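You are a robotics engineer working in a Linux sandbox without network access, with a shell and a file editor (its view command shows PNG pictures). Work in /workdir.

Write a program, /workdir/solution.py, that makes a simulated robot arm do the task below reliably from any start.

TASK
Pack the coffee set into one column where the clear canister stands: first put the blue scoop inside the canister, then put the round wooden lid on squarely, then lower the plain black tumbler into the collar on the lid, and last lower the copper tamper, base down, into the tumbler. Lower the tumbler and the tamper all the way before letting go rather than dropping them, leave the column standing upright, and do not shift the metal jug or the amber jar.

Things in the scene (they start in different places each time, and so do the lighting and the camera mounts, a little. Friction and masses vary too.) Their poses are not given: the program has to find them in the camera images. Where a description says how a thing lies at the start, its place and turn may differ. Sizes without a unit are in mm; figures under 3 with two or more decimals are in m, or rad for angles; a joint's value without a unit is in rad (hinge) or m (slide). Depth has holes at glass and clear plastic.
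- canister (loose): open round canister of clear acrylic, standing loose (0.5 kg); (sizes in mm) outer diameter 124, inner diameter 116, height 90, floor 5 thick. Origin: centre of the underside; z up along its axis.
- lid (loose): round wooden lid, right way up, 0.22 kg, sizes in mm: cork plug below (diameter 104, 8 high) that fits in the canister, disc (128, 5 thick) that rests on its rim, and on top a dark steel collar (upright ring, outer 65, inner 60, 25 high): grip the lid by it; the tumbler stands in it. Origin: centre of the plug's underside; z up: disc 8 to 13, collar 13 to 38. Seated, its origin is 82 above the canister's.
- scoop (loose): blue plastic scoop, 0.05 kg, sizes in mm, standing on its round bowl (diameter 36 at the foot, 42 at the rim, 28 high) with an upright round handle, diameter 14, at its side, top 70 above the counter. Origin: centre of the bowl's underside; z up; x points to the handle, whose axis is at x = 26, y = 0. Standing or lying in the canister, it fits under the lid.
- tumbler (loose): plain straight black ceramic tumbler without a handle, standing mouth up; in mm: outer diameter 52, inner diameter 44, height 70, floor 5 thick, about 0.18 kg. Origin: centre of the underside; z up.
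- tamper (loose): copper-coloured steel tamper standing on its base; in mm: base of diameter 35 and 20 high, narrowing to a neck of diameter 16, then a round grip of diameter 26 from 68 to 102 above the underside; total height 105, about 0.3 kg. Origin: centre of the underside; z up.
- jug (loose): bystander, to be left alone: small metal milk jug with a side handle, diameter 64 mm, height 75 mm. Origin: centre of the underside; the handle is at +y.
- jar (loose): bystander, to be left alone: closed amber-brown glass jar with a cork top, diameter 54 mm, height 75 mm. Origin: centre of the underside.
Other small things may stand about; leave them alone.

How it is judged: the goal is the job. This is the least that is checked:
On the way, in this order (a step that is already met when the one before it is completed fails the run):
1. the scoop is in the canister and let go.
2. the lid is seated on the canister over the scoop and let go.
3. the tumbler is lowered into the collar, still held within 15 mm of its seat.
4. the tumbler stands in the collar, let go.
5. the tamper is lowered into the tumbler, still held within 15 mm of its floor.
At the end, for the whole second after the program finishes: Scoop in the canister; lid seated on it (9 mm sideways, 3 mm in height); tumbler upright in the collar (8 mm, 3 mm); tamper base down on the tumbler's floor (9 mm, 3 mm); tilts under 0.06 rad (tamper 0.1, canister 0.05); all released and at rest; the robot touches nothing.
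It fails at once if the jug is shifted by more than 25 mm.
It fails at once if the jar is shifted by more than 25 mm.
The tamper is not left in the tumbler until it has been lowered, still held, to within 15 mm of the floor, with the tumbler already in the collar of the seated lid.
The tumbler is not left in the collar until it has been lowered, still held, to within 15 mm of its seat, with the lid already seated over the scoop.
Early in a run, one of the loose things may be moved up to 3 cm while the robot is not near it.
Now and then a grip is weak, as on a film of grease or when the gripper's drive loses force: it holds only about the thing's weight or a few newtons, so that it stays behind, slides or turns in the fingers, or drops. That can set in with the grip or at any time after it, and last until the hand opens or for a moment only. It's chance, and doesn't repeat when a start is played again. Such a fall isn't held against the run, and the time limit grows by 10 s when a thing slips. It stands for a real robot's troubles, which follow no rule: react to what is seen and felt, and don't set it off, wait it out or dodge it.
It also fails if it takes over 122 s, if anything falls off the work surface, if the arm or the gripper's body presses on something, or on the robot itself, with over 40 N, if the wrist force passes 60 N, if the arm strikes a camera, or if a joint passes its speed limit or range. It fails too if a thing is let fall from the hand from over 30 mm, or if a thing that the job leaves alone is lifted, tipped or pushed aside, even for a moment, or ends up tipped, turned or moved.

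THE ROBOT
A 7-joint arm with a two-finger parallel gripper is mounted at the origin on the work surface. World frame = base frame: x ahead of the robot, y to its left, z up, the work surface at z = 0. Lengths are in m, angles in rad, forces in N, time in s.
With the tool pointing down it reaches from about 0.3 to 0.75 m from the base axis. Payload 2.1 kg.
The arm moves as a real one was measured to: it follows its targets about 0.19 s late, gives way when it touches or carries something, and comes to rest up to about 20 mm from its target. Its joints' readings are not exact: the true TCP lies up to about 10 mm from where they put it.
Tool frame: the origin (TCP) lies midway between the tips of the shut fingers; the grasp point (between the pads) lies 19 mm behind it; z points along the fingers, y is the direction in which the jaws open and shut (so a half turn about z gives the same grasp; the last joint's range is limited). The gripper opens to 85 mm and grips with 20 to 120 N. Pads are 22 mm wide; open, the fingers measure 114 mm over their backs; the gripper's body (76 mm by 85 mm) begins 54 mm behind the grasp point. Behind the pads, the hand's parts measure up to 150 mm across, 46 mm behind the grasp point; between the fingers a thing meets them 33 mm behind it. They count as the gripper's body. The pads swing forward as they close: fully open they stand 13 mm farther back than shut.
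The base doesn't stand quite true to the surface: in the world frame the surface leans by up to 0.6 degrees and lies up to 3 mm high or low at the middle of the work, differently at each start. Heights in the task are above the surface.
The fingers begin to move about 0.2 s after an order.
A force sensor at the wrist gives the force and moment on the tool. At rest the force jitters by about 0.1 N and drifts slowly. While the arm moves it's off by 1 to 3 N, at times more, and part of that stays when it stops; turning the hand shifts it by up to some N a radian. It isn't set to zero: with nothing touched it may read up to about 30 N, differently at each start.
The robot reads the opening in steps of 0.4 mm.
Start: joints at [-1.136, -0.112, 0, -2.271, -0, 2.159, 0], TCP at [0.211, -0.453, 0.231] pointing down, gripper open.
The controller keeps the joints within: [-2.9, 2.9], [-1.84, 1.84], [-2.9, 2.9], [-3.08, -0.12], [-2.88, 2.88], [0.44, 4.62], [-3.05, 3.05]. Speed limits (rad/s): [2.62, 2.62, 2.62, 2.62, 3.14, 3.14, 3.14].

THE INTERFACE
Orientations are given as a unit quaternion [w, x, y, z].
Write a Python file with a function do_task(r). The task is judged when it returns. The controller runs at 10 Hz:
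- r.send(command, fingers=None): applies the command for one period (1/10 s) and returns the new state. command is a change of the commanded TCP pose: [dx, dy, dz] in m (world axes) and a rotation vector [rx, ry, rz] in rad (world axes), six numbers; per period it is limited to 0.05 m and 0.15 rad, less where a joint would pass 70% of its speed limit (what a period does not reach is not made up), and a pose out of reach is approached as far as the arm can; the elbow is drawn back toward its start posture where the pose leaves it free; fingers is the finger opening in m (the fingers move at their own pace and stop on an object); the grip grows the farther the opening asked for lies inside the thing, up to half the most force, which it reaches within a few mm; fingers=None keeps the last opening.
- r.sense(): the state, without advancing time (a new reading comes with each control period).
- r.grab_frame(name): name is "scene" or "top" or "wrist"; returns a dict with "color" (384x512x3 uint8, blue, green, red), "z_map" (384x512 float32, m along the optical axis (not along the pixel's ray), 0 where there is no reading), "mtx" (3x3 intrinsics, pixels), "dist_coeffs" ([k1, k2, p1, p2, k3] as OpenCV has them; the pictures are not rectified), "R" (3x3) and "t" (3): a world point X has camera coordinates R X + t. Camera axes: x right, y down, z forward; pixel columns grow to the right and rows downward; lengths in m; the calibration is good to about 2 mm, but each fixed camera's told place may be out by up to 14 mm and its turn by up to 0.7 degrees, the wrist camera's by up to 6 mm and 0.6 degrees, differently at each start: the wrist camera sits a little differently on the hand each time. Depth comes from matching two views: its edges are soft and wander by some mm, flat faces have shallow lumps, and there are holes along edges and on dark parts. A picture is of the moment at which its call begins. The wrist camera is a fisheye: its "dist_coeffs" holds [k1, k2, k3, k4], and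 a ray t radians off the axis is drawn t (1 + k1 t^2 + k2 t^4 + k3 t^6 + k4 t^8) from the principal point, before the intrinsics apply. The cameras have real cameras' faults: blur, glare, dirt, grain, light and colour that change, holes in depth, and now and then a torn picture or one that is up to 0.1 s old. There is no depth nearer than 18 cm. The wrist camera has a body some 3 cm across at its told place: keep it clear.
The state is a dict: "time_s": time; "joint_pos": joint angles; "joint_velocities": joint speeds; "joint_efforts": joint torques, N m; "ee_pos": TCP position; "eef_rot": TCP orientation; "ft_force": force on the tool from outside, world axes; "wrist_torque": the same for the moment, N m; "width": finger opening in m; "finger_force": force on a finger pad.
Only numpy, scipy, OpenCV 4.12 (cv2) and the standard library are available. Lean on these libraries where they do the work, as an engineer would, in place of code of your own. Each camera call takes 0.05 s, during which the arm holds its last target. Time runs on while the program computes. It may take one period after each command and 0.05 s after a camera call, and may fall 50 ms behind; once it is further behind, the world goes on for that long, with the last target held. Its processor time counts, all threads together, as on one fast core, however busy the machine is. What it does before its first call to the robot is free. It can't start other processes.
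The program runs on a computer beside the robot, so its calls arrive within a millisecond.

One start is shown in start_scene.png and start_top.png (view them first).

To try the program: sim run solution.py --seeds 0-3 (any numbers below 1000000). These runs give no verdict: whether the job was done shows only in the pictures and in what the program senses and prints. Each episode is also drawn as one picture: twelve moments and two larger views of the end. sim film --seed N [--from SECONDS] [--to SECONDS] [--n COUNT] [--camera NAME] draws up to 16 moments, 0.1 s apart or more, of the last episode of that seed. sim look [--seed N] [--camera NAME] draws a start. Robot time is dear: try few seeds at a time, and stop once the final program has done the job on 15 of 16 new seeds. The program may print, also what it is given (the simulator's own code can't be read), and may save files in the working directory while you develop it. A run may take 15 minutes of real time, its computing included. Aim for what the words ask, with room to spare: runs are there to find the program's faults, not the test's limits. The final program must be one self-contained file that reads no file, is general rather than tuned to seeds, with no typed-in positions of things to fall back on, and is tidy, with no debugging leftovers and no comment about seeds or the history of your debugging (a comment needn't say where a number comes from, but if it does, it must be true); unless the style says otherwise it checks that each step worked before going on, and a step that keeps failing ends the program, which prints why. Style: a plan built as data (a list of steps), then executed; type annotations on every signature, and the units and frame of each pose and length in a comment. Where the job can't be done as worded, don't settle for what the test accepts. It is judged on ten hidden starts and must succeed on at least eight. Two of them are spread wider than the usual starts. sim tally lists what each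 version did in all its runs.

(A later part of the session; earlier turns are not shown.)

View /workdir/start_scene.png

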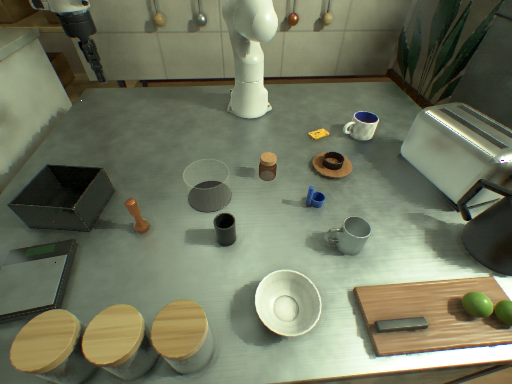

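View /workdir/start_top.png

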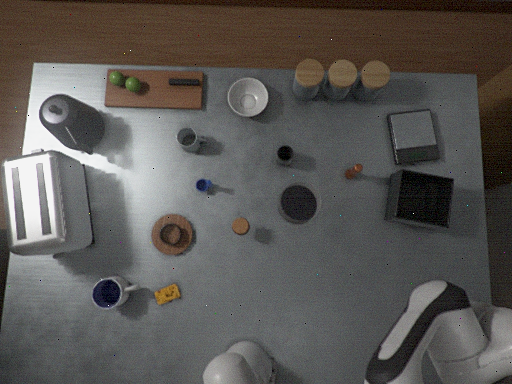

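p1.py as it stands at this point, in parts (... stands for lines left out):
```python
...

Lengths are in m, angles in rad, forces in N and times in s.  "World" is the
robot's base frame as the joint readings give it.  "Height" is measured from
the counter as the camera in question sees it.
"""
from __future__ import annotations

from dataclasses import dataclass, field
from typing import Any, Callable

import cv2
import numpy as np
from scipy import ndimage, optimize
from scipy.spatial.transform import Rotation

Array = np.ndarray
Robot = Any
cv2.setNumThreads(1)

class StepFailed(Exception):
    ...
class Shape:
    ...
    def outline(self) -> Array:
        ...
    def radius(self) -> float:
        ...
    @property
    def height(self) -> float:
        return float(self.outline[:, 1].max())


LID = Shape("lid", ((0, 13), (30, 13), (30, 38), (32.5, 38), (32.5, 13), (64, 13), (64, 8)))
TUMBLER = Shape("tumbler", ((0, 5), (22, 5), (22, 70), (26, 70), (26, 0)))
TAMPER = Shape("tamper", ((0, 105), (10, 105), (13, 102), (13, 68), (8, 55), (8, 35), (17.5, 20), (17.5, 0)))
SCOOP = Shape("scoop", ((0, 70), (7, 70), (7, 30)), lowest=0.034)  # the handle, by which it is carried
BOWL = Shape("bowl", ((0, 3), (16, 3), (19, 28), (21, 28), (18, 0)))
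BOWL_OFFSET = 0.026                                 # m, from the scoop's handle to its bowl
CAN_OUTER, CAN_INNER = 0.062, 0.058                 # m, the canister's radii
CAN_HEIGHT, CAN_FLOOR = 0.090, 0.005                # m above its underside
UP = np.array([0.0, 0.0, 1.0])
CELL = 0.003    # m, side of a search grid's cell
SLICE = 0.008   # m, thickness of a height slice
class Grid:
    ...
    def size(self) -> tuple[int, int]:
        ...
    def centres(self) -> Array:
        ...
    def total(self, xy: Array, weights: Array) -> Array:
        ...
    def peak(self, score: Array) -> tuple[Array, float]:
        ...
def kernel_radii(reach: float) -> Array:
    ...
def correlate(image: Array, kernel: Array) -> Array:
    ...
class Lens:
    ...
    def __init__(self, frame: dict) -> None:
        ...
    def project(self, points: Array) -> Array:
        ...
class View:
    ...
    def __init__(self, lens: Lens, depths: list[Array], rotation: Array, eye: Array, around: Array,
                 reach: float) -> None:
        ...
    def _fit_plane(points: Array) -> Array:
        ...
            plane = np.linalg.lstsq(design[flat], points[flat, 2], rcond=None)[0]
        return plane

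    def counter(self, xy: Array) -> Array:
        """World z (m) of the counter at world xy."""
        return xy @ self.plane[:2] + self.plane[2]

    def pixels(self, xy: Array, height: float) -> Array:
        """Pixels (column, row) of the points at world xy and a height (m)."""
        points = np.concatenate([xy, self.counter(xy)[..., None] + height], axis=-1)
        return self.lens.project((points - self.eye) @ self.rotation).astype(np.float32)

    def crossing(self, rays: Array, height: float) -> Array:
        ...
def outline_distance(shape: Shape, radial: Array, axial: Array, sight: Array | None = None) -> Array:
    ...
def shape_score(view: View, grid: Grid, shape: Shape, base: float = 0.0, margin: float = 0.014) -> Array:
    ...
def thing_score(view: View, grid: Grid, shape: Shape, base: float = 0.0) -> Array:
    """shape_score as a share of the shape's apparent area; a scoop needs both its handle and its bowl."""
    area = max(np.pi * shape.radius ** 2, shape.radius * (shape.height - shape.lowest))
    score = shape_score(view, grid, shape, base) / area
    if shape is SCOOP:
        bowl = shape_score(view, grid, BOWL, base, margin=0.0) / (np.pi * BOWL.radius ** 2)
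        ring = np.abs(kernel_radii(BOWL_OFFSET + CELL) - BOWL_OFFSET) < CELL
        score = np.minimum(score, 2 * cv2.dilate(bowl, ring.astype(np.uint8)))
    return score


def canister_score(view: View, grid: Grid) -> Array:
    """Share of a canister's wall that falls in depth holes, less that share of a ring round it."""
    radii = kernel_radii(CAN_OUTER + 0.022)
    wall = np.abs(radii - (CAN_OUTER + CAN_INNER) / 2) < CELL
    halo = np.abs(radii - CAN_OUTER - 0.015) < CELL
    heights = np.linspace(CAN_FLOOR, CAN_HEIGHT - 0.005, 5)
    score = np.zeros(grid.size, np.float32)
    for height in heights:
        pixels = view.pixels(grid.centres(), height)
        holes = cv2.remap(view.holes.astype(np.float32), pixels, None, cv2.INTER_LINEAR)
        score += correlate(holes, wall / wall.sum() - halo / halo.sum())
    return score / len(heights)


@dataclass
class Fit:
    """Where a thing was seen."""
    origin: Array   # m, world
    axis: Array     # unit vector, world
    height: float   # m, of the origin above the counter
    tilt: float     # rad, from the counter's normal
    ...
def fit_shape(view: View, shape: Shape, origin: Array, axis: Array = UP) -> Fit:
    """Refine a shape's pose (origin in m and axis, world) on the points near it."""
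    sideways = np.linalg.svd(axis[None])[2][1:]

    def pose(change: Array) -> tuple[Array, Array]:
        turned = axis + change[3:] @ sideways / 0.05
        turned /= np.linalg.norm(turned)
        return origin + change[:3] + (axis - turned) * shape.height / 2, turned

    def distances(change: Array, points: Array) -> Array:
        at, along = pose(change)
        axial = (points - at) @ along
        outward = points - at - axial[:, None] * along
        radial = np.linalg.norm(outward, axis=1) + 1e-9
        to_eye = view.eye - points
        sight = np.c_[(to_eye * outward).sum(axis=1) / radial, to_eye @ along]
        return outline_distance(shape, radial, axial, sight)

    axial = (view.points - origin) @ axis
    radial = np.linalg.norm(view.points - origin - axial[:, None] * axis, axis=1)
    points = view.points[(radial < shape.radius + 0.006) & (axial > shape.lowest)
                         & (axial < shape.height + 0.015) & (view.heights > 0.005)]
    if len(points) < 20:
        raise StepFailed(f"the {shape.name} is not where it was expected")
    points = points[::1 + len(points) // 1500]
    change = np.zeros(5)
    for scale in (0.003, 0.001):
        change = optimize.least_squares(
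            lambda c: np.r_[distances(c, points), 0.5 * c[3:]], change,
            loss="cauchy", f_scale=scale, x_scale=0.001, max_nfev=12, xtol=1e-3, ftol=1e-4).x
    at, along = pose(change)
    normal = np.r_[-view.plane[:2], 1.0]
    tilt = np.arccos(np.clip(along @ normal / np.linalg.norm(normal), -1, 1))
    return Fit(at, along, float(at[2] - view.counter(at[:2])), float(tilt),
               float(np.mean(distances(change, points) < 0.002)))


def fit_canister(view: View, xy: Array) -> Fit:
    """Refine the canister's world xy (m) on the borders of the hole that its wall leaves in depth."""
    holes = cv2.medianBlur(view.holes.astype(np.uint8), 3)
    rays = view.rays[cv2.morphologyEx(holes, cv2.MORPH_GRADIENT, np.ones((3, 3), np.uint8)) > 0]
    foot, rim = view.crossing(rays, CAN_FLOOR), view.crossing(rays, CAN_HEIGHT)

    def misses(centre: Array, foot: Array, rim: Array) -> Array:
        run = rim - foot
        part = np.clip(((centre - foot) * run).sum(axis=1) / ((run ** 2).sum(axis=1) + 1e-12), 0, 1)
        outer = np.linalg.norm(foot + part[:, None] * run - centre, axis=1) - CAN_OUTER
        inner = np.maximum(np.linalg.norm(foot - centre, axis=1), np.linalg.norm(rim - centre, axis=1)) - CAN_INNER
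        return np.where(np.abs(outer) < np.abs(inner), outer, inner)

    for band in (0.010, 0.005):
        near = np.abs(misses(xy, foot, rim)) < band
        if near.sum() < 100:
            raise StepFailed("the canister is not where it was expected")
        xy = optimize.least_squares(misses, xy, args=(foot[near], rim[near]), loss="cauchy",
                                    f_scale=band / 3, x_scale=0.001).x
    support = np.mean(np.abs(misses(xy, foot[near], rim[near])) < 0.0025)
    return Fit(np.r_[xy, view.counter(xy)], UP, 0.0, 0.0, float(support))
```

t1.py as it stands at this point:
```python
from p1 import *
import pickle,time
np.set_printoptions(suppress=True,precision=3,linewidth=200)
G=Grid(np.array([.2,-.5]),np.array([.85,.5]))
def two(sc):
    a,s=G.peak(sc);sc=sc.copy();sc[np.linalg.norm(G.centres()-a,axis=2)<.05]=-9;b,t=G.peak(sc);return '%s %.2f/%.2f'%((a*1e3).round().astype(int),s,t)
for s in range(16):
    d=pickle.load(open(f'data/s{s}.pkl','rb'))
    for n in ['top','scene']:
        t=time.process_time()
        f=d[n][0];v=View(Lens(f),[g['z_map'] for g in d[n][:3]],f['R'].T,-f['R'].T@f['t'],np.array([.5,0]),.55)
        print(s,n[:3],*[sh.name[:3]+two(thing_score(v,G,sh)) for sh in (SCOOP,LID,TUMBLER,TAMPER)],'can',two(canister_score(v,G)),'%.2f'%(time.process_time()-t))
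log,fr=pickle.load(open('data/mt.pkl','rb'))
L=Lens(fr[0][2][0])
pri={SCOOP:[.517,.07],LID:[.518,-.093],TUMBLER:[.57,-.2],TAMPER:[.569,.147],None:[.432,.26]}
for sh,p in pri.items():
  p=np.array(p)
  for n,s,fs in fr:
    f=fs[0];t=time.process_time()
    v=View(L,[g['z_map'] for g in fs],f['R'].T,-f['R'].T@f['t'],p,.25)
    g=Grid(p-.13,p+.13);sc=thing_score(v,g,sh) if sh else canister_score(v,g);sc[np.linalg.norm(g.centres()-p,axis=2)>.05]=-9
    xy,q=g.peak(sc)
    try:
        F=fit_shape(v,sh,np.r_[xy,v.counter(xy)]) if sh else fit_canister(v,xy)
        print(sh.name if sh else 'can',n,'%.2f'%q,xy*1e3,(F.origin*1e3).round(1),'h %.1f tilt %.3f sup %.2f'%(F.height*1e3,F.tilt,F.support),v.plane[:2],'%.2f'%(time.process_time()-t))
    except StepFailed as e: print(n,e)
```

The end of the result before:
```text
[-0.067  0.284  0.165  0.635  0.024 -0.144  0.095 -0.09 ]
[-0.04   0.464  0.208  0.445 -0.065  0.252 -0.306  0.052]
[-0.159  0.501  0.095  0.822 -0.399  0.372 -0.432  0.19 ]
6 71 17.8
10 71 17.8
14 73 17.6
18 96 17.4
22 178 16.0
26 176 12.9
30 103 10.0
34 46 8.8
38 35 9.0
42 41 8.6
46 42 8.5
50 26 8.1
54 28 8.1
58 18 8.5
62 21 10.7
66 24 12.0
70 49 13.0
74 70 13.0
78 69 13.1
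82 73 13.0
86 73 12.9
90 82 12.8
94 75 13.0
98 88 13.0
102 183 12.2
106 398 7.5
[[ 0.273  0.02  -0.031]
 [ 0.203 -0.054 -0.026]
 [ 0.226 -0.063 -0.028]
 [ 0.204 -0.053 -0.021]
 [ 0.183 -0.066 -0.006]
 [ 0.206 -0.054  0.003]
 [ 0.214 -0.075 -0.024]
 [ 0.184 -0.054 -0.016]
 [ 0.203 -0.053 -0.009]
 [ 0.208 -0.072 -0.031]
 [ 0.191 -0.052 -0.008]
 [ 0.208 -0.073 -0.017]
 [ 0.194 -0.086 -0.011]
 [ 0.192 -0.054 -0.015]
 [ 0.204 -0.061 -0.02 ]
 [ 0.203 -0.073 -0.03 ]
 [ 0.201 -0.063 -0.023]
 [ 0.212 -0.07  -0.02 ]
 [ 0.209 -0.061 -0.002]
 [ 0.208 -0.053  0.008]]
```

```bash
cd /workdir; python3 - <<'E'
s=open('p1.py').read()
s=s.replace("(8, 55), (8, 35)","(8, 58), (8, 33)")
s=s.replace('''UP = np''','''CANISTER = Shape("canister", ((0, 5), (58, 5), (58, 90), (62, 90), (62, 0)))
UP = np''')
s=s.replace('''a scoop needs both its handle and its bowl."""
''','''a scoop needs both its handle and its bowl."""
    if shape is CANISTER:
        return canister_score(view, grid)
''')
s=s.replace("from dataclasses import dataclass, field\nfrom typing import Any, Callable","from collections import deque\nfrom dataclasses import dataclass\nfrom typing import Any")
s=s.replace("from scipy import ndimage, optimize","from scipy import optimize")
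s=s.replace('''    def pixels(self''','''    @property
    def normal(self) -> Array:
        """The counter's unit normal, world."""
        normal = np.r_[-self.plane[:2], 1.0]
        return normal / np.linalg.norm(normal)

    def shift(self, xy: Array) -> None:
        """Correct the camera's place by world xy (m)."""
        self.eye = self.eye + np.r_[xy, 0.0]
        self.points[:, :2] += xy
        self.plane[2] -= self.plane[:2] @ xy

    def pixels(self''')
s=s.replace('''    normal = np.r_[-view.plane[:2], 1.0]
    tilt = np.arccos(np.clip(along @ normal / np.linalg.norm(normal), -1, 1))
''','''    tilt = np.arccos(np.clip(along @ view.normal, -1, 1))
''').replace("Fit(at, along, float","Fit(at, along, view.normal, float").replace("UP, 0.0, 0.0, float(support)","view.normal, view.normal, 0.0, 0.0, float(support)")
s=s.replace('''    axis: Array     # unit vector, world
''','''    axis: Array     # unit vector, world
    normal: Array   # the counter's unit normal in the same view, world
''')
open('p1.py','w').write(s)
E
cat > p2.py <<'E'


def locate(view: View, shape: Shape, xy: Array, reach: float, base: float = 0.0) -> Fit:
    """Find an upright thing within reach (m) of world xy, its origin at about height base (m)."""
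    grid = Grid(xy - reach - 0.09, xy + reach + 0.09)
    within = np.linalg.norm(grid.centres() - xy, axis=2) < reach
    xy, score = grid.peak(np.where(within, thing_score(view, grid, shape, base), -1.0))
    if score < 0.2:
        raise StepFailed(f"the {shape.name} is not where it was expected")
    if shape is CANISTER:
        fit = fit_canister(view, xy)
    else:
        fit = fit_shape(view, shape, np.r_[xy, view.counter(xy) + base], view.normal)
    print("   see", shape.name, "%.2f" % score, (fit.origin * 1e3).round(1), "h %.1f tilt %.3f sup %.2f" % (fit.height * 1e3, fit.tilt, fit.support), fit.normal[:2].round(4))  # DEBUG
    if fit.support < (0.5 if shape is CANISTER else 0.7):
        raise StepFailed(f"what stands in the {shape.name}'s place does not have its shape")
    return fit


def align(view: View, reference: View, grid: Grid) -> None:
    """Shift a view so that its raised points fall on those of the reference."""
    pad = 14  # cells
    maps = [cv2.GaussianBlur(np.minimum(grid.total(v.points[:, :2], (v.heights > 0.02) & (v.heights < 0.11)), 1),
                             (0, 0), 1.0) for v in (reference, view)]
    match = cv2.matchTemplate(maps[0], maps[1][pad:-pad, pad:-pad], cv2.TM_CCOEFF)
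    view.shift((np.array(np.unravel_index(np.argmax(match), match.shape)) - pad) * CELL)


# ---------------------------------------------------------------- the arm
#
# A pose is six numbers: the TCP's world position (m); the x and y of the world
# rotation vector that leans the tool from pointing straight down (rad); and its
# yaw, the world direction of the tool's x axis before leaning (rad).

PERIOD = 0.1                       # s
LAG = np.array([0.4, 0.35, 0.25])  # how the last three commands, oldest first, make up the pose reached
MAX_OPENING = 0.085                # m


def tool_rotation(pose: Array) -> Rotation:
    """Tool frame to world."""
    return Rotation.from_rotvec([pose[3], pose[4], 0.0]) * Rotation.from_euler("ZX", [pose[5], np.pi])


def lean_to(direction: Array) -> Array:
    """The lean (rad) that points the tool against a world unit vector."""
    axis = np.cross(UP, direction)
    return axis[:2] / np.sinc(np.arccos(np.clip(direction[2], -1, 1)) / np.pi)


def make_pose(position: Array, up: Array, yaw: float) -> Array:
    """The pose at a world position (m), pointing against the world unit vector up."""
    return np.r_[position, lean_to(up), yaw]


def azimuth(position: Array) -> float:
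    """Direction (rad) of a world position from the base; at this yaw the last joint is mid-range."""
    return float(np.arctan2(position[1], position[0]))


def tip_retreat(opening: float) -> float:
    """How far (m) the finger tips stand behind the TCP at an opening (m)."""
    return 0.013 * (opening / MAX_OPENING) ** 2.3


def hand_clearance(obstacles: Array, pose: Array, opening: float) -> float:
    """Least distance (m) from the hand to obstacle points (m, world), each the top of a post."""
    finger = opening / 2 + 0.015
    tips = tip_retreat(opening)
    boxes = np.array([  # m, tool frame: middle in x, half size in x, half size in y, start behind the TCP
        [0.0, 0.012, finger, tips],
        [0.0, 0.018, finger + 0.012, tips + 0.028],
        [0.0, 0.020, min(finger + 0.030, 0.075), 0.050],
        [0.0, 0.040, 0.045, 0.070],
        [-0.05, 0.045, 0.035, 0.120],
        [0.0, 0.060, 0.060, 0.150]])
    local = tool_rotation(pose).inv().apply(obstacles - pose[:3])[:, None, :]
    gaps = np.stack([np.abs(local[..., 0] - boxes[:, 0]) - boxes[:, 1], np.abs(local[..., 1]) - boxes[:, 2],
                     local[..., 2] + boxes[:, 3]])
    return float(np.linalg.norm(np.maximum(gaps, 0), axis=0).min(initial=1.0))


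class Slipped(StepFailed):
    """The thing is no longer firmly in the hand."""


class Arm:
    """Closed-loop motion: the arm's sag and friction are observed and added to each command."""

    def __init__(self, robot: Robot) -> None:
        self.robot = robot
        self.state = robot.sense()
        self.goal = np.r_[np.zeros(5), azimuth(self.state["ee_pos"])]
        self.goal = self.pose                    # where the tool should be
        self.sent = deque([self.goal] * 3, 3)    # the last commanded poses
        self.offset = np.zeros(6)                # commanded less reached pose
        self.held_width: float | None = None     # m, while a thing is carried

    @property
    def pose(self) -> Array:
        """The measured pose."""
        rotation = Rotation.from_quat(self.state["eef_rot"], scalar_first=True)
        lean = lean_to(-rotation.apply(UP))
        x_axis = (Rotation.from_rotvec(np.r_[lean, 0.0]).inv() * rotation).apply([1.0, 0.0, 0.0])
        turn = (azimuth(x_axis) - self.goal[5] + np.pi) % (2 * np.pi) - np.pi
        return np.r_[self.state["ee_pos"], lean, self.goal[5] + turn]

    @property
    def force(self) -> Array:
        """N, world, with the sensor's unknown bias."""
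        return np.asarray(self.state["ft_force"], float)

    def tick(self, goal: Array, fingers: float | None = None, gain: float | Array = 0.6) -> None:
        """One period toward a pose; gain is how fast the offset is learnt."""
        idle = round((self.robot.sense()["time_s"] - self.state["time_s"]) / PERIOD)
        self.sent.extend([self.sent[-1]] * min(idle, 3))
        command, last = goal + self.offset, self.sent[-1]
        turn = (tool_rotation(command) * tool_rotation(last).inv()).as_rotvec()
        self.goal = goal
        self.state = self.robot.send(np.r_[command[:3] - last[:3], turn], fingers)
        self.offset = self.offset + gain * (LAG @ np.array(self.sent) - self.pose - self.offset)
        self.sent.append(command)
        LOG.append(dict(self.state, goal=goal, pose=self.pose, off=self.offset))  # DEBUG
        if self.held_width is not None and self.state["width"] < self.held_width - 0.005:
            self.held_width = None
            raise Slipped("it slipped out of the fingers")

    def wait(self, periods: int, fingers: float | None = None, gain: float = 0.0) -> None:
        for _ in range(periods):
            self.tick(self.goal, fingers, gain)

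    def move(self, target: Array, fingers: float | None = None, speed: float = 0.3) -> None:
        """Go smoothly in a straight line to a pose, at a mean speed (m/s) of at most speed."""
        start, change = self.goal, target - self.goal
        distance, angle = np.linalg.norm(change[:3]), np.linalg.norm(change[3:])
        duration = max(distance / speed, np.sqrt(distance / 0.25), angle / 0.9, 0.2)
        periods = int(np.ceil(duration / PERIOD))
        for part in np.arange(1, periods + 1) / periods:
            self.tick(start + change * part ** 2 * (3 - 2 * part), fingers, gain=0.15)

    def come_to_rest(self) -> None:
        self.wait(3)
        for _ in range(8):
            if np.abs(self.state["joint_velocities"]).max() < 0.02:
                return
            self.wait(1)

    def side_error(self, tip: Array) -> float:
        """Horizontal distance (m) of a tool-frame point (m) from the vertical line through its goal."""
        actual, wanted = (pose[:3] + tool_rotation(pose).apply(tip) for pose in (self.pose, self.goal))
        return float(np.linalg.norm((actual - wanted)[:2]))

    def lower(self, target: Array, tip: Array, gate: float, beyond: float, limit: float) -> bool:
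        """Go straight down to a pose and up to beyond (m) farther; True if something stopped the hand.

        The hand passes the TCP world z gate (m) only with the tool-frame point tip (m) on line.
        It stops once held up with limit (N).
        """
        forces, waited, z = [], 0, self.goal[2]
        while z > target[2] - beyond:
            near = min(abs(z - gate), max(z - target[2], 0.0)) < 0.012
            drop = (0.025 if near else 0.06) * PERIOD
            if z >= gate > z - drop and self.side_error(tip) > 0.0012 and waited < 25:
                drop, waited = 0.0, waited + 1
            z = max(z - drop, target[2] - beyond)
            forces.append(self.force[2])
            push = forces[-1] - np.median(forces[:8])
            before = self.pose[2]
            self.tick(np.r_[target[:2], z, target[3:]], gain=0.6 if push < 1.5 else 0.0)
            push = self.force[2] - np.median(forces[:8])
            if push > 3 * limit or (push > limit and before - self.pose[2] < 0.001):
                self.goal = np.r_[target[:2], self.pose[2], target[3:]]
                return True
        return False


# ---------------------------------------------------------------- the plan

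@dataclass(frozen=True)
class Step:
    """Put one thing on or in another.  Heights are in m, up the axis of the thing named."""
    thing: Shape
    onto: Shape
    tips: float        # where the finger tips hold the thing, above its origin
    width: float       # m, the thing's width there
    opening: float     # m, the fingers' opening before and after
    seat: float        # the thing's origin above that of onto, once in place
    early: float       # m, a touch more than this above the seat is taken for the rim
    sideways: float    # m, how far off the axis of onto the thing may end


PLAN = [
    Step(SCOOP, CANISTER, tips=0.042, width=0.014, opening=0.042, seat=0.005, early=0.028, sideways=0.050),
    Step(LID, CANISTER, tips=0.020, width=0.065, opening=0.085, seat=0.082, early=0.005, sideways=0.008),
    Step(TUMBLER, LID, tips=0.037, width=0.052, opening=0.080, seat=0.013, early=0.017, sideways=0.007),
    Step(TAMPER, TUMBLER, tips=0.075, width=0.026, opening=0.056, seat=0.005, early=0.030, sideways=0.008),
]

WORK_AREA = Grid(np.array([0.15, -0.55]), np.array([0.85, 0.55]))  # m, world xy
SURVEY_Z = 0.19     # m, world z of the TCP for a first look at a thing on the counter
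CLOSE_LOOK = 0.050  # m, TCP above a thing's top for the last look; depth ends a little nearer
HEADROOM = 0.035    # m, kept over whatever is passed
ATTEMPTS = 4


class Job:
    """What is known about the scene, and the actions that the steps are made of."""

    def __init__(self, robot: Robot) -> None:
        self.robot = robot
        self.arm = Arm(robot)
        self.lenses: dict[str, Lens] = {}
        self.mount_turn = np.zeros(3)                # rad, tool frame: correction of the wrist camera's mount
        self.mount_shift = np.zeros(3)               # m, tool frame: the same
        self.places: dict[Shape, Array] = {}         # m, world xy where each thing was last seen
        self.column: dict[Shape, Fit] = {}           # the things in place
        self.column_yaw = 0.0                        # rad, of the hand at the column
        self.skyline = np.zeros((0, 3))              # m, world xy and height of the raised points

    # ---- seeing

    def view(self, camera: str, around: Array, reach: float) -> View:
        """A still view of the counter within reach (m) of world xy."""
        frames = [self.robot.grab_frame(camera) for _ in range(3)]
        FRAMES.append((camera, self.arm.state, frames, around))  # DEBUG
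        if camera not in self.lenses:
            self.lenses[camera] = Lens(frames[0])
        rotation = frames[1]["R"].T
        eye = -rotation @ frames[1]["t"]
        if camera == "wrist":
            pose = self.arm.pose
            tool = tool_rotation(pose)
            turn = Rotation.from_rotvec(tool.apply(self.mount_turn))
            rotation = turn.as_matrix() @ rotation
            eye = pose[:3] + turn.apply(eye - pose[:3]) + tool.apply(self.mount_shift)
        return View(self.lenses[camera], [f["z_map"] for f in frames], rotation, eye, around, reach)

    def look(self, around: Array) -> View:
        """A wrist view of the surroundings of world xy (m)."""
        self.arm.come_to_rest()
        return self.view("wrist", around, 0.22)

    def survey(self) -> None:
        """Find everything roughly with the two fixed cameras."""
        middle = (WORK_AREA.low + WORK_AREA.high) / 2
        top, scene = (self.view(camera, middle, 0.6) for camera in ("top", "scene"))
        align(scene, top, WORK_AREA)
        reach = np.linalg.norm(WORK_AREA.centres(), axis=2)
        for shape in (CANISTER, *(step.thing for step in PLAN)):
            score = sum(cv2.dilate(thing_score(view, WORK_AREA, shape), None) for view in (top, scene))
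            self.places[shape], best = WORK_AREA.peak(np.where((reach > 0.27) & (reach < 0.82), score, -1.0))
            print("   survey", shape.name, (self.places[shape] * 1e3).round(), round(best, 2))  # DEBUG
            if best < 0.6:
                raise StepFailed(f"the {shape.name} is not to be seen")
        points = np.vstack([np.c_[view.points[:, :2], view.heights] for view in (top, scene)])
        self.skyline = points[(points[:, 2] > 0.02) & (points[:, 2] < 0.21) & (points[:, 0] > 0.25)]

    def calibrate(self) -> None:
        """Find the wrist camera's true mount by viewing the lid with the hand turned two ways."""
        xy = self.places[LID]
        rows, values = [], []
        for turn in (-1.4, 1.4):
            self.travel(make_pose(np.r_[xy, 0.15], UP, azimuth(xy) + turn))
            fit = locate(self.look(xy), LID, xy, 0.07)
            pose = self.arm.pose
            axes = tool_rotation(pose).as_matrix()[:, :2]
            # Unknowns: mount turn (2), mount shift (2), true normal (3), true origin (3).
            rows += [np.c_[np.cross(axes.T, fit.normal).T, np.zeros((3, 2)), -np.eye(3), np.zeros((3, 3))],
                     np.c_[np.cross(axes.T, fit.origin - pose[:3]).T, axes, np.zeros((3, 3)), -np.eye(3)]]
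            values += [-fit.normal, -fit.origin]
        solution = np.linalg.lstsq(np.vstack(rows), np.concatenate(values), rcond=None)[0]
        print("   calib", (solution[:4] * 1e3).round(1))  # DEBUG
        if np.linalg.norm(solution[2:4]) > 0.014:
            raise StepFailed("two views of the lid disagree")
        self.mount_turn[:2] += solution[:2]
        self.mount_shift[:2] += solution[2:4]
        self.places[LID] = solution[7:9]

    def obstacles(self, view: View, fit: Fit, radius: float) -> Array:
        """World points (m) that the hand must avoid near a thing, less those within radius (m) of its axis."""
        angles = np.linspace(0, 2 * np.pi, 60)
        rim = self.places[CANISTER] + CAN_OUTER * np.c_[np.cos(angles), np.sin(angles)]
        points = np.vstack([view.points[view.heights > 0.012][::3], self.skyline[self.skyline[:, 2] > 0.14][::3],
                            np.c_[rim, view.counter(rim) + CAN_HEIGHT]])
        distance = np.linalg.norm(points[:, :2] - fit.origin[:2], axis=1)
        return points[(distance > radius) & (distance < 0.15)]

    def clearest_yaw(self, obstacles: Array, position: Array, opening: float) -> float:
        """The yaw (rad) with most room for the hand at a TCP world position (m)."""
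        turns = np.linspace(-2.2, 2.2, 45)
        room = np.array([hand_clearance(obstacles, make_pose(position, UP, azimuth(position) + turn), opening)
                         for turn in turns])
        best = np.argmax(np.minimum(room, 0.022) - 0.003 * np.abs(turns))
        print("   yaw turn %.1f room %.0f" % (turns[best], room[best] * 1e3))  # DEBUG
        if room[best] < 0.002:
            raise StepFailed("there is no room for the hand")
        return azimuth(position) + float(turns[best])

    # ---- moving

    def travel(self, target: Array, hanging: float = 0.0, fingers: float | None = None) -> None:
        """Go to a pose over all that is on the way; hanging (m) is how far a load reaches below the TCP."""
        start = self.arm.goal
        posts = np.vstack([self.skyline, np.r_[self.places[CANISTER], self.column_height()]])
        run = target[:2] - start[:2]
        part = np.clip((posts[:, :2] - start[:2]) @ run / (run @ run + 1e-9), 0, 1)
        aside = np.linalg.norm(posts[:, :2] - start[:2] - part[:, None] * run, axis=1)
        aside[-1] -= CAN_OUTER
        z = posts[aside < 0.09, 2].max(initial=0.04) + HEADROOM + hanging
        if z > start[2] + 0.005:
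            self.arm.move(np.r_[start[:2], z, start[3:]], fingers)
        if z > target[2] + 0.005:
            self.arm.move(np.r_[target[:2], z, target[3:]], fingers)
        self.arm.move(target, fingers)

    def column_height(self) -> float:
        """Height (m) of the column's top."""
        return max([CAN_HEIGHT] + [fit.height + shape.height for shape, fit in self.column.items()])

    # ---- the parts of a step

    def find(self, step: Step) -> tuple[Fit, float]:
        """Hover over the step's thing; returns its pose and the yaw (rad) at which to take it."""
        xy = self.places[step.thing]
        self.travel(make_pose(np.r_[xy, SURVEY_Z], UP, azimuth(xy)), fingers=MAX_OPENING)
        view = self.look(xy)
        fit = locate(view, step.thing, xy, 0.07)
        self.places[step.thing] = fit.origin[:2]
        obstacles = self.obstacles(view, fit, step.thing.radius + 0.008)
        yaw = self.clearest_yaw(obstacles, self.grip_position(step, fit), step.opening)
        self.arm.move(make_pose(fit.origin + fit.normal * (step.thing.height + CLOSE_LOOK), fit.normal, yaw))
        return locate(self.look(fit.origin[:2]), step.thing, fit.origin[:2], 0.04, fit.height), yaw

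    @staticmethod
    def grip_position(step: Step, fit: Fit) -> Array:
        """World position (m) of the TCP when it holds the thing."""
        return fit.origin + fit.normal * (step.tips - tip_retreat(step.width))

    def pick(self, step: Step, fit: Fit, yaw: float) -> Array:
        """Grip the thing; returns its origin in the tool frame (m)."""
        arm = self.arm
        target = make_pose(self.grip_position(step, fit), fit.normal, yaw)
        top = fit.origin[2] + step.thing.height
        arm.move(np.r_[target[:2], top + 0.02, target[3:]], step.opening)
        if arm.lower(target, np.zeros(3), gate=target[2] + 0.008, beyond=0.0, limit=5.0):
            if arm.pose[2] > target[2] + 0.008:
                raise StepFailed(f"the hand met something on its way to the {step.thing.name}")
        arm.wait(2, step.width - 0.012, gain=0.3)
        arm.wait(2)
        pose = arm.pose
        for _ in range(8):
            before = arm.state["width"]
            arm.wait(1)
            if abs(before - arm.state["width"]) < 0.0005 and arm.state["finger_force"] > 15:
                break
        in_hand = tool_rotation(pose).inv().apply(fit.origin - pose[:3])
        print("   grip %.1f s w %.1f f %.1f" % (arm.state["time_s"], arm.state["width"] * 1e3, arm.state["finger_force"]), (in_hand * 1e3).round(1))  # DEBUG
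        if abs(arm.state["width"] - step.width) > 0.004:
            raise StepFailed(f"the fingers did not close on the {step.thing.name}")
        arm.held_width = arm.state["width"]
        return in_hand * [1.0, 0.0, 1.0]  # the jaws centre it

    def measure_canister(self, hanging: float) -> None:
        """Look at the canister and choose the hand's yaw there; a load hangs so far (m) below the TCP."""
        xy = self.places[CANISTER]
        ahead = xy + 0.04 * xy / np.linalg.norm(xy)
        self.travel(make_pose(np.r_[ahead, CAN_HEIGHT + HEADROOM + max(hanging, 0.03)], UP, azimuth(xy)), hanging)
        view = self.look(xy)
        fit = self.column[CANISTER] = locate(view, CANISTER, xy, 0.07)
        self.places[CANISTER] = fit.origin[:2]
        self.column_yaw = self.clearest_yaw(self.obstacles(view, fit, CAN_OUTER + 0.008),
                                            fit.origin + UP * 0.04, PLAN[0].opening)

    def put(self, step: Step, in_hand: Array, origin: Array, normal: Array, yaw: float, rim: float) -> float:
        """Carry the thing over a world origin (m) and lower it past a rim (m above that) until it
        touches; returns how far above (m) it stopped."""
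        arm = self.arm
        target = make_pose(origin, normal, yaw)
        target[:3] -= tool_rotation(target).apply(in_hand)
        target[:2] += normal[:2] * rim / 2
        self.travel(target + np.r_[0, 0, rim + HEADROOM, 0, 0, 0], hanging=in_hand[2])
        arm.wait(3, gain=0.4)
        touched = arm.lower(target, in_hand, gate=target[2] + rim + 0.006, beyond=0.012, limit=3.5)
        short = float(arm.pose[2] - target[2])
        print("   put %.1f s touched %s short %.1f side %.1f" % (arm.state["time_s"], touched, short * 1e3, arm.side_error(in_hand) * 1e3))  # DEBUG
        return short

    def release(self, step: Step, top: float) -> None:
        """Let go, and rise to look down on a top at world z (m)."""
        arm = self.arm
        arm.held_width = None
        arm.wait(5, step.opening)
        arm.move(np.r_[arm.goal[:2], max(top + CLOSE_LOOK, arm.goal[2]), arm.goal[3:]], speed=0.15)

    def check(self, step: Step) -> None:
        """Make sure that the thing is in place, and note where it is for the next step."""
        below = self.column[step.onto]
        xy = below.origin[:2]
        self.arm.wait(1, MAX_OPENING)
        view = self.look(xy)
        if step.thing is SCOOP:
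            self.column[CANISTER] = below = locate(view, CANISTER, xy, 0.05)
            self.places[CANISTER] = below.origin[:2]
            inside = np.linalg.norm(view.points[:, :2] - below.origin[:2], axis=1) < CAN_INNER
            print("   scoop area", view.areas[inside & (view.heights > 0.012)].sum() * 1e6)  # DEBUG
            if view.areas[inside & (view.heights > 0.012)].sum() < 2e-4:
                raise StepFailed("the scoop is not in the canister")
            return
        fit = locate(view, step.thing, xy, 0.04, below.height + step.seat)
        print("   placed off", ((fit.origin - below.origin - fit.normal * step.seat) * 1e3).round(1))  # DEBUG
        if abs(fit.height - below.height - step.seat) > 0.003 or fit.tilt > 0.05:
            raise StepFailed(f"the {step.thing.name} is not seated")
        self.column[step.thing] = fit

    def attempt(self, step: Step) -> None:
        """Take the thing, put it in place and check it."""
        fit, yaw = self.find(step)
        in_hand = self.pick(step, fit, yaw)
        self.skyline = self.skyline[np.linalg.norm(self.skyline[:, :2] - fit.origin[:2], axis=1) > 0.035]
        if step.thing is SCOOP:
            self.measure_canister(in_hand[2])
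        below = self.column[step.onto]
        origin = below.origin + below.normal * step.seat
        if self.put(step, in_hand, origin, below.normal, self.column_yaw, step.onto.height - step.seat) > step.early:
            self.put(step, in_hand, fit.origin, fit.normal, yaw, 0.0)
            self.release(step, fit.origin[2] + step.thing.height)
            raise StepFailed(f"the {step.thing.name} caught on the {step.onto.name}")
        self.release(step, max(origin[2] + step.thing.height, below.origin[2] + step.onto.height))
        self.check(step)


def do_task(r: Robot) -> None:
    job = Job(r)
    try:
        job.survey()
        job.calibrate()
        for step in PLAN:
            for attempt in range(1, ATTEMPTS + 1):
                try:
                    job.attempt(step)
                    break
                except StepFailed as why:
                    print(f"{r.sense()['time_s']:.1f} s: {step.thing.name}, attempt {attempt}: {why}")
                    if attempt == ATTEMPTS:
                        raise
    except StepFailed as why:
        print(f"Stopped: {why}")
        return
    print(f"The column is packed, after {r.sense()['time_s']:.1f} s")
E
cat > dev_tail.py <<'E'

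import pickle, traceback, os
LOG=[];FRAMES=[]
_do=do_task
def do_task(r):
    np.set_printoptions(suppress=True)
    try: _do(r)
    except Exception: print(traceback.format_exc())
    key=int(abs(r.grab_frame('top')['t'][0])*1e7)
    pickle.dump((LOG,FRAMES),open('data/run_%d.pkl'%key,'wb'));print('log',key)
E
cat p1.py p2.py dev_tail.py > dev.py; sim run dev.py --seeds 0-1
```

```text
seed 0: stopped at 67.98 s: the program stopped with an error, or used up its computing time (67.98 s, 0.62 s of it while the program computed)
  peaks (forces smoothed over 0.04 s; joint_speed as a share of its limit): {'wrist_N': 13.51, 'joint_speed': 0.5}
  printed:
    Traceback (most recent call last):
      File "/workdir/dev.py", line 771, in do_task
        pickle.dump((LOG,FRAMES),open('data/run_%d.pkl'%key,'wb'));print('log',key)
        ~~~~~~~~~~~^^^^^^^^^^^^^^^^^^^^^^^^^^^^^^^^^^^^^^^^^^^^^^^
    OSError: [Errno 27] File too large
       survey canister [428. 249.] 1.2
       survey scoop [511.  64.] 1.91
       survey lid [514. -93.] 1.53
       survey tumbler [ 566. -204.] 2.44
       survey tamper [568. 144.] 1.74
       see lid 0.86 [ 517.1 -102.6    8.4] h -0.2 tilt 0.001 sup 0.98 [-0.0053  0.0114]
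       see lid 0.86 [517.2 -97.3   8.7] h -0.2 tilt 0.000 sup 0.98 [-0.0249  0.0094]
       calib [ 9.6 -2.8 -2.2  1.8]
       see scoop 0.85 [514.2  60.2   9.3] h -0.5 tilt 0.024 sup 0.94 [-0.0183  0.0035]
       yaw turn 0.0 room 17
       see scoop 0.93 [513.2  59.6   9.4] h -0.2 tilt 0.008 sup 0.96 [-0.0183  0.0027]
       grip 14.8 s w 11.8 f 58.6 [ 0.2 -0.1 41.6]
       see canister 0.41 [437.7 258.8  10.6] h 0.0 tilt 0.000 sup 0.74 [-0.0223 -0.0051]
       yaw turn 0.0 room 90
       put 22.7 s touched True short 0.0 side 0.5
       see canister 0.43 [437.7 260.2  11.1] h 0.0 tilt 0.000 sup 0.79 [-0.0208 -0.0064]
       scoop area 1021.5060276049619
       see lid 0.88 [ 517.1 -100.4    8.9] h -0.2 tilt 0.001 sup 0.97 [-0.0151  0.0079]
       yaw turn 0.0 room 29
       see lid 0.77 [516.3 -98.4   8.6] h -0.2 tilt 0.001 sup 0.99 [-0.0151  0.0069]
       grip 31.1 s w 62.3 f 67.8 [-0.1  0.3 14.6]
       put 35.2 s touched True short -1.2 side 2.1
       see lid 0.78 [439.4 260.3  92.8] h 81.8 tilt 0.000 sup 0.99 [-0.0199 -0.0054]
       placed off [ 3.4  0.6 -0.3]
       see tumbler 0.90 [ 568.1 -209.9    8.9] h -0.2 tilt 0.007 sup 0.96 [-0.0123  0.0118]
       yaw turn 0.0 room 22
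       see tumbler 0.96 [ 567.6 -209.1    8.7] h -0.1 tilt 0.000 sup 0.98 [-0.0123  0.0119]
       grip 44.8 s w 51.2 f 62.9 [ 0.1  0.1 33. ]
       put 49.8 s touched True short 0.5 side 1.1
       see tumbler 1.07 [440.7 259.4 105.7] h 94.7 tilt 0.005 sup 0.86 [-0.0204 -0.0046]
       placed off [ 1.5 -0.9 -0. ]
       see tamper 0.66 [571.6 142.3  10.4] h -0.3 tilt 0.006 sup 0.96 [-0.0201  0.0022]
       yaw turn 0.0 room 53
       see tamper 0.67 [571.1 142.7  10.3] h -0.3 tilt 0.005 sup 0.95 [-0.0199  0.0018]
       grip 57.1 s w 24.0 f 59.1 [-0.1  0.2 74.5]
       put 62.4 s touched True short 0.1 side 1.9
    64.1 s: tamper, attempt 1: the tamper is not where it was expected
    65.6 s: tamper, attempt 2: the tamper is not where it was expected
    67.1 s: tamper, attempt 3: the tamper is not where it was expected
    67.9 s: tamper, attempt 4: the tamper is not where it was expected
    Stopped: the tamper is not where it was expected
seed 1: stopped at 73.72 s: the program stopped with an error, or used up its computing time (73.72 s, 0.57 s of it while the program computed)
  peaks (forces smoothed over 0.04 s; joint_speed as a share of its limit): {'wrist_N': 14.75, 'joint_speed': 0.41}
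  printed:
    Traceback (most recent call last):
      File "/workdir/dev.py", line 771, in do_task
        pickle.dump((LOG,FRAMES),open('data/run_%d.pkl'%key,'wb'));print('log',key)
        ~~~~~~~~~~~^^^^^^^^^^^^^^^^^^^^^^^^^^^^^^^^^^^^^^^^^^^^^^^
    OSError: [Errno 27] File too large
       survey canister [ 518. -261.] 1.21
       survey scoop [530. 316.] 2.09
       survey lid [364. 258.] 1.4
       survey tumbler [520.  18.] 2.28
       survey tamper [662. 165.] 1.86
       see lid 0.76 [384.9 238.2   6.7] h -0.3 tilt 0.002 sup 0.98 [-0.0112  0.0057]
       see lid 0.83 [389.8 246.9   6.7] h -0.3 tilt 0.001 sup 0.97 [-0.0129 -0.0058]
       calib [ 4.  -4.3 -1.6 -4. ]
       see scoop 0.72 [543.4 276.1   6.4] h -0.3 tilt 0.020 sup 0.96 [-0.0127  0.0028]
       yaw turn 0.0 room 16
       see scoop 0.72 [542.7 277.1   5.7] h -0.3 tilt 0.009 sup 0.97 [-0.0119  0.0032]
       grip 14.6 s w 11.8 f 58.6 [ 0.1  0.1 41.7]
       see canister 0.47 [ 533.6 -285.7    7.2] h 0.0 tilt 0.000 sup 0.80 [-0.0025  0.0203]
       yaw turn 0.0 room 56
       put 23.4 s touched True short -1.0 side 0.8
       see canister 0.47 [ 533.6 -284.9    6.8] h 0.0 tilt 0.000 sup 0.80 [-0.0023  0.0195]
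       scoop area 981.0648034368689
       see lid 0.85 [386.7 241.5   6.7] h -0.3 tilt 0.001 sup 0.97 [-0.0104  0.0017]
       yaw turn 0.0 room 1000
       see lid 0.73 [384.8 243.3   6.1] h -0.2 tilt 0.001 sup 0.98 [-0.0093 -0.0012]
       grip 32.9 s w 63.0 f 66.9 [-1.7 -0.3 14. ]
       put 39.2 s touched True short -1.1 side 2.0
       see lid 0.77 [ 532.5 -284.2   88.3] h 81.7 tilt 0.001 sup 0.99 [-0.0008  0.0192]
       placed off [-1.  -0.9 -0.5]
       see tumbler 0.98 [539.7  -2.6   5.6] h -0.7 tilt 0.004 sup 0.97 [-0.0082  0.0114]
       yaw turn 0.0 room 35
       see tumbler 1.02 [538.7  -1.4   5.3] h -0.6 tilt 0.006 sup 0.99 [-0.0084  0.0104]
       grip 47.6 s w 51.2 f 62.7 [-0.4 -0.2 33.2]
       put 52.0 s touched True short 0.5 side 1.8
       see tumbler 0.91 [ 533.9 -284.1  101. ] h 94.3 tilt 0.004 sup 0.86 [-0.0005  0.0198]
       placed off [ 1.4 -0.1 -0.3]
       see tamper 0.76 [683.2 144.1   5.5] h -0.4 tilt 0.004 sup 0.97 [-0.012  0.01 ]
       yaw turn 0.0 room 87
       see tamper 0.70 [682.5 144.6   5. ] h -0.5 tilt 0.003 sup 0.98 [-0.0116  0.0106]
       grip 60.7 s w 24.0 f 59.3 [ 0.1  0.  74.6]
       put 66.4 s touched True short 0.2 side 1.5
    68.0 s: tamper, attempt 1: the tamper is not where it was expected
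    71.1 s: tamper, attempt 2: the tamper is not where it was expected
    72.5 s: tamper, attempt 3: the tamper is not where it was expected
    73.7 s: tamper, attempt 4: the tamper is not where it was expected
    Stopped: the tamper is not where it was expected
seed 0 drawn, picture: /workdir/pics/film_19_0.png
seed 1 drawn, picture: /workdir/pics/film_19_1.png
2 run
```

View /workdir/pics/film_19_0.png

```bash
cd /workdir; ls -la data | grep run; python3 -c "
import pickle,glob
for g in glob.glob('data/run*'):
  try: pickle.load(open(g,'rb'))
  except Exception as e: print(e)"; rm data/run_*
```

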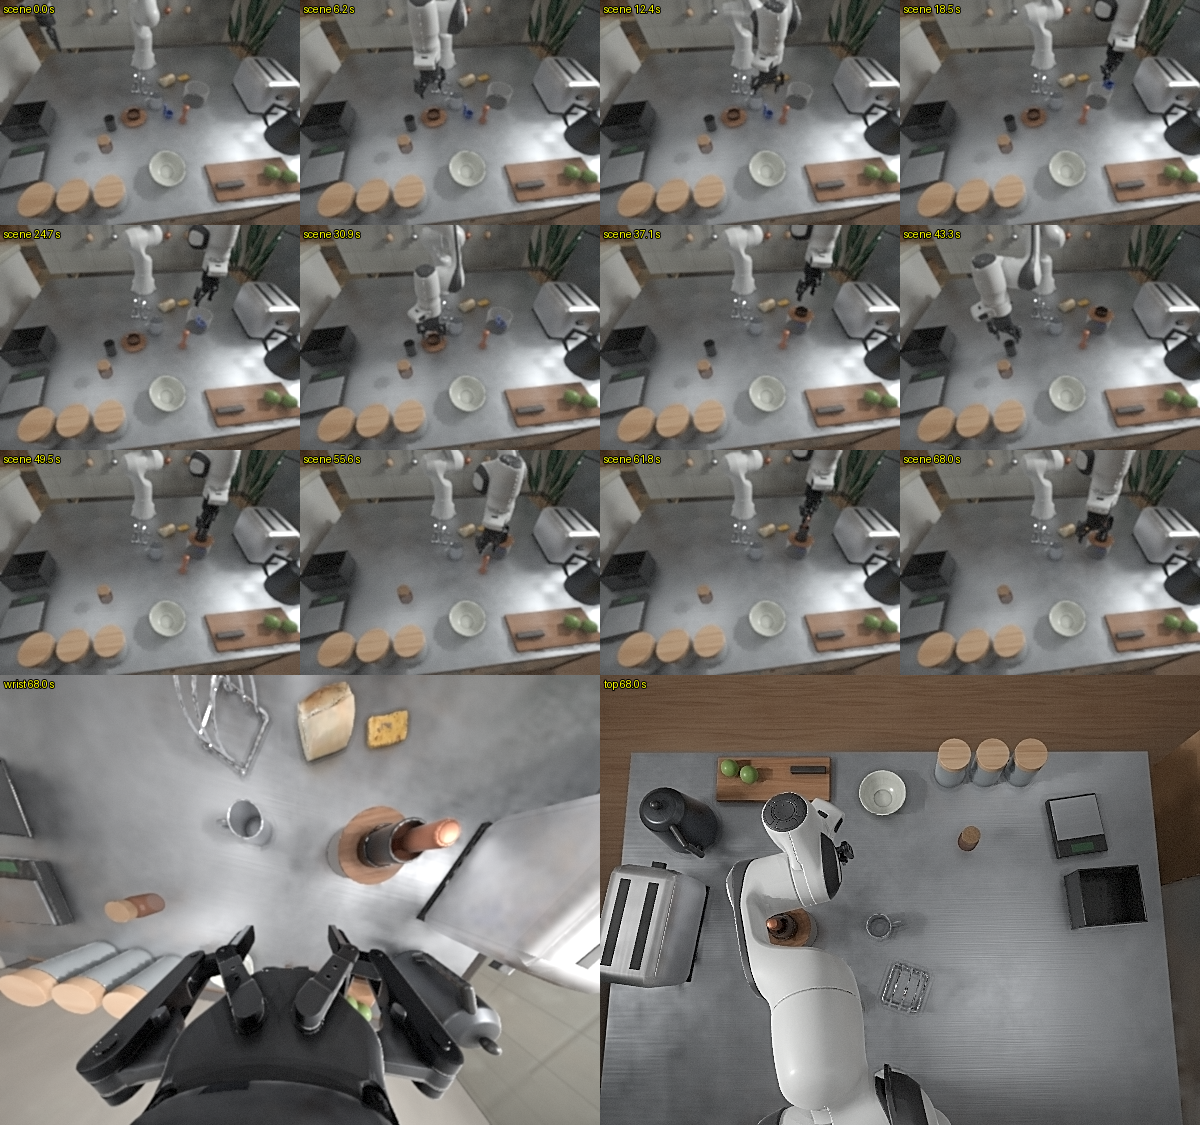

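```text
-rw-r--r-- 1 agent agent 67108864 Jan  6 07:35 run_183524.pkl
-rw-r--r-- 1 agent agent 67108864 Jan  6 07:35 run_92757.pkl
pickle data was truncated
pickle data was truncated
```

```bash
cd /workdir; python3 - <<'E'
s=open('p1.py').read()
s=s.replace("import dataclass\n","import dataclass, replace\n")
open('p1.py','w').write(s)
s=open('p2.py').read()
s=s.replace('''        fit = locate(view, step.thing, xy, 0.04, below.height + step.seat)''','''        showing = replace(step.thing, lowest=max(step.thing.lowest, step.onto.height - step.seat + 0.003))
        fit = locate(view, showing, xy, 0.04, below.height + step.seat)''')
s=s.replace("FRAMES.append((camera, self.arm.state, frames, around))","FRAMES.append((camera, self.arm.state, [dict(f,z_map=(f['z_map']*1e4).clip(0,65000).astype('u2'),color=f['color'] if i==1 else None) for i,f in enumerate(frames)], around))")
s=s.replace("step.width) > 0.004","step.width) > 0.006")
open('p2.py','w').write(s)
s=open('dev_tail.py').read()
s=s.replace("pickle.dump((LOG,FRAMES),open('data/run_%d.pkl'%key,'wb'))","pickle.dump((LOG,FRAMES[-30:]),open('data/run_%d.pkl'%key,'wb'))")
open('dev_tail.py','w').write(s)
E
cat p1.py p2.py dev_tail.py > dev.py; sim run dev.py --seeds 2-9 > out1.txt; grep -v "see \|survey" out1.txt
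```

```text
seed 2: ran (62.8 s, 0.8 s of it while the program computed)
  peaks (forces smoothed over 0.04 s; joint_speed as a share of its limit): {'wrist_N': 11.89, 'joint_speed': 0.53}
  printed:
       calib [-3.8 -0.4 -3.3  1. ]
       yaw turn 0.0 room 16
       grip 13.6 s w 12.2 f 58.5 [ 0.2 -0.4 41.7]
       yaw turn 0.0 room 69
       put 22.0 s touched True short -0.0 side 1.0
       scoop area 939.6833991048196
       yaw turn 0.0 room 1000
       grip 30.5 s w 62.6 f 68.1 [-0.   0.1 14.9]
       put 35.1 s touched True short -1.4 side 3.5
       placed off [ 4.5  0.4 -0.2]
       yaw turn 0.3 room 22
       grip 43.3 s w 50.8 f 62.8 [ 0.9 -0.7 33.1]
       put 48.1 s touched True short -0.1 side 2.0
       placed off [ 2.7 -0.4 -0.2]
       yaw turn -0.1 room 23
       grip 54.5 s w 24.3 f 59.1 [-0.1  0.4 74.5]
       put 59.8 s touched True short 0.3 side 1.8
       placed off [ 0.9 -0.4  0.3]
    The column is packed, after 61.5 s
    log 292466
seed 3: ran (69.2 s, 0.9 s of it while the program computed)
  peaks (forces smoothed over 0.04 s; joint_speed as a share of its limit): {'wrist_N': 15.53, 'joint_speed': 0.42}
  printed:
       calib [ 5.7 -3.8  1.5  0.3]
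       yaw turn 0.0 room 17
       grip 16.0 s w 11.8 f 58.4 [-0.1  0.  41.5]
       yaw turn 0.0 room 1000
       put 23.7 s touched True short 3.8 side 1.0
       scoop area 912.7846125518589
       yaw turn 0.0 room 1000
       grip 32.6 s w 61.9 f 68.9 [ 0.1 -0.3 14.7]
       put 37.2 s touched True short -2.5 side 2.3
       placed off [ 1.3 -3.2 -0.7]
       yaw turn 0.0 room 39
       grip 47.0 s w 51.2 f 62.9 [ 0.4  0.2 33.2]
       put 52.9 s touched True short 0.2 side 1.1
       placed off [-0.4 -2.2  0. ]
       yaw turn 0.0 room 71
       grip 60.9 s w 24.0 f 59.5 [-0.2 -0.2 74.5]
       put 66.2 s touched True short -0.1 side 1.8
       placed off [ 0.4 -0.2  0. ]
    The column is packed, after 67.8 s
    log 160100
seed 4: ran (66.58 s, 0.58 s of it while the program computed)
  peaks (forces smoothed over 0.04 s; joint_speed as a share of its limit): {'wrist_N': 12.26, 'joint_speed': 0.56}
  printed:
       calib [ 3.2 -3.6  1.8  0.1]
       yaw turn 0.0 room 16
       grip 14.4 s w 12.2 f 58.5 [-0.2 -0.5 41.6]
       yaw turn 0.0 room 1000
       put 22.4 s touched True short -0.4 side 1.0
       scoop area 883.7187797945948
       yaw turn 0.0 room 43
       grip 31.3 s w 64.1 f 66.2 [-0.2  0.  15. ]
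       put 36.1 s touched True short -1.7 side 2.9
       placed off [ 4.4  0.5 -0.3]
       yaw turn 0.0 room 34
       grip 45.4 s w 51.2 f 62.9 [ 0.4  0.1 33.1]
       put 50.3 s touched True short 0.3 side 1.3
       placed off [ 1.8 -1.1  0. ]
       yaw turn 0.0 room 45
       grip 58.4 s w 24.3 f 59.1 [ 0.1  0.  74.6]
       put 63.6 s touched True short 0.0 side 1.5
       placed off [1.7 0.8 0. ]
    The column is packed, after 65.2 s
    log 63450
seed 5: ran (73.19 s, 0.69 s of it while the program computed)
  peaks (forces smoothed over 0.04 s; joint_speed as a share of its limit): {'wrist_N': 12.43, 'joint_speed': 0.41}
  printed:
       calib [-0.1 -0.   5.   1.4]
       yaw turn 0.0 room 16
       grip 17.0 s w 12.2 f 58.5 [ 0.2  0.  41.7]
    17.6 s: scoop, attempt 1: it slipped out of the fingers
       yaw turn 0.0 room 16
       grip 21.9 s w 12.2 f 58.5 [ 0.  -0.1 41.7]
       yaw turn 0.0 room 1000
       put 28.9 s touched True short 0.4 side 0.8
       scoop area 881.0326461203304
       yaw turn -0.8 room 22
       grip 37.3 s w 62.3 f 70.6 [ 0.1  0.1 14.6]
       put 41.9 s touched True short -1.4 side 2.9
       placed off [ 2.5 -2.4 -0.2]
       yaw turn 0.4 room 23
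       grip 50.3 s w 50.1 f 63.3 [ 0.9 -0.7 33.1]
       put 56.3 s touched True short 0.2 side 1.6
       placed off [ 1.8 -2.3  0.2]
       yaw turn 0.0 room 41
       grip 64.8 s w 24.3 f 59.2 [-0.   0.1 74.6]
       put 70.2 s touched True short -0.2 side 1.6
       placed off [ 0.4 -0.2  0.1]
    The column is packed, after 71.8 s
    log 111260
seed 6: ran (63.24 s, 0.64 s of it while the program computed)
  peaks (forces smoothed over 0.04 s; joint_speed as a share of its limit): {'wrist_N': 14.87, 'joint_speed': 0.55}
  printed:
       calib [ 4.4 -4.1  0.7  1.9]
       yaw turn 0.0 room 16
       grip 13.2 s w 11.8 f 58.5 [ 0.1 -0.  41.8]
       yaw turn 0.0 room 49
       put 21.3 s touched True short -0.4 side 1.3
       scoop area 927.0084196938534
       yaw turn 0.0 room 1000
       grip 29.7 s w 61.9 f 68.6 [-0.2  0.3 14.5]
       put 33.8 s touched True short -1.2 side 2.3
       placed off [ 3.7 -0.4 -0.3]
       yaw turn -0.6 room 19
       grip 41.6 s w 51.2 f 62.9 [ 0.3  0.3 33. ]
       put 46.4 s touched True short 0.3 side 1.1
       placed off [ 1.  -1.6 -0.2]
       yaw turn 0.0 room 66
       grip 54.7 s w 24.0 f 59.5 [ 0.1  0.  74.6]
       put 60.2 s touched True short 0.5 side 1.6
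       placed off [1.5 0.1 0.4]
    The column is packed, after 61.9 s
    log 371436
seed 7: ran (68.95 s, 0.65 s of it while the program computed)
  peaks (forces smoothed over 0.04 s; joint_speed as a share of its limit): {'wrist_N': 14.02, 'joint_speed': 0.42}
  printed:
       calib [-0.9 -6.8  1.  -1.5]
       yaw turn 0.0 room 15
       grip 15.4 s w 11.8 f 58.5 [ 0.1  0.5 41.7]
       yaw turn 0.0 room 99
       put 24.4 s touched True short -0.6 side 1.1
       scoop area 961.3480741115385
       yaw turn 0.0 room 1000
       grip 33.4 s w 63.4 f 66.0 [-0.4 -0.2 15. ]
       put 38.4 s touched True short -0.9 side 2.2
       placed off [ 2.7 -1.7 -0.4]
       yaw turn 0.0 room 51
       grip 46.1 s w 50.1 f 62.7 [ 0.5  0.3 33.1]
       put 50.9 s touched True short 0.2 side 3.1
       placed off [ 2.  -3.   0.1]
       yaw turn 0.0 room 72
       grip 58.9 s w 24.3 f 59.2 [-0.  -0.2 74.5]
       put 66.0 s touched True short 0.0 side 1.6
       placed off [-0.2 -0.2 -0.1]
    The column is packed, after 67.6 s
    log 181506
seed 8: ran (66.84 s, 0.74 s of it while the program computed)
  peaks (forces smoothed over 0.04 s; joint_speed as a share of its limit): {'wrist_N': 13.76, 'joint_speed': 0.55}
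  printed:
       calib [-4.3 -2.7 -0.5 -1.9]
       yaw turn 0.0 room 17
       grip 13.6 s w 12.2 f 58.5 [ 0.4 -0.3 41.8]
       yaw turn 0.0 room 1000
       put 22.4 s touched True short -0.1 side 1.3
       scoop area 997.6033491133991
       yaw turn 0.0 room 1000
       grip 31.4 s w 62.6 f 67.6 [-0.2  0.4 14.6]
       put 36.0 s touched True short -1.2 side 3.1
       placed off [ 4.1  1.5 -0.1]
       yaw turn -0.6 room 23
       grip 45.4 s w 50.1 f 62.7 [ 0.5  0.3 32.9]
       put 50.4 s touched True short 0.2 side 1.2
       placed off [ 1.1 -1.4 -0.2]
       yaw turn 0.0 room 1000
       grip 58.4 s w 24.3 f 59.2 [-0.1  0.4 74.4]
       put 63.8 s touched True short 0.4 side 2.1
       placed off [1.6 1.  0.3]
    The column is packed, after 65.5 s
    log 475905
seed 9: ran (68.97 s, 0.67 s of it while the program computed)
  peaks (forces smoothed over 0.04 s; joint_speed as a share of its limit): {'wrist_N': 15.28, 'joint_speed': 0.41}
  printed:
       calib [-0.6  4.9  1.   2.5]
       yaw turn 0.0 room 16
       grip 17.2 s w 11.8 f 58.5 [ 0.3  0.  41.7]
       yaw turn 0.3 room 24
       put 24.9 s touched True short -0.1 side 0.7
       scoop area 1029.7665696396293
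       yaw turn 0.0 room 76
       grip 34.0 s w 61.9 f 70.4 [-0.8 -0.2 13.7]
       put 40.3 s touched True short -1.0 side 1.7
       placed off [-1.  -1.1 -0.4]
       yaw turn 0.0 room 39
       grip 48.7 s w 51.2 f 62.8 [ 0.1 -0.6 33. ]
       put 53.3 s touched True short 0.2 side 1.2
       placed off [ 0.9 -1.4 -0.2]
       yaw turn 0.0 room 53
       grip 61.0 s w 24.3 f 59.1 [-0.1  0.  74.5]
       put 66.0 s touched True short 0.6 side 1.8
       placed off [0.7 0.2 0.3]
    The column is packed, after 67.6 s
    log 17085
seed 2 drawn, picture: /workdir/pics/film_27_2.png
seed 3 drawn, picture: /workdir/pics/film_27_3.png
seed 4 drawn, picture: /workdir/pics/film_27_4.png
seed 5 drawn, picture: /workdir/pics/film_27_5.png
seed 6 drawn, picture: /workdir/pics/film_27_6.png
seed 7 drawn, picture: /workdir/pics/film_27_7.png
seed 8 drawn, picture: /workdir/pics/film_27_8.png
seed 9 drawn, picture: /workdir/pics/film_27_9.png
8 run
```

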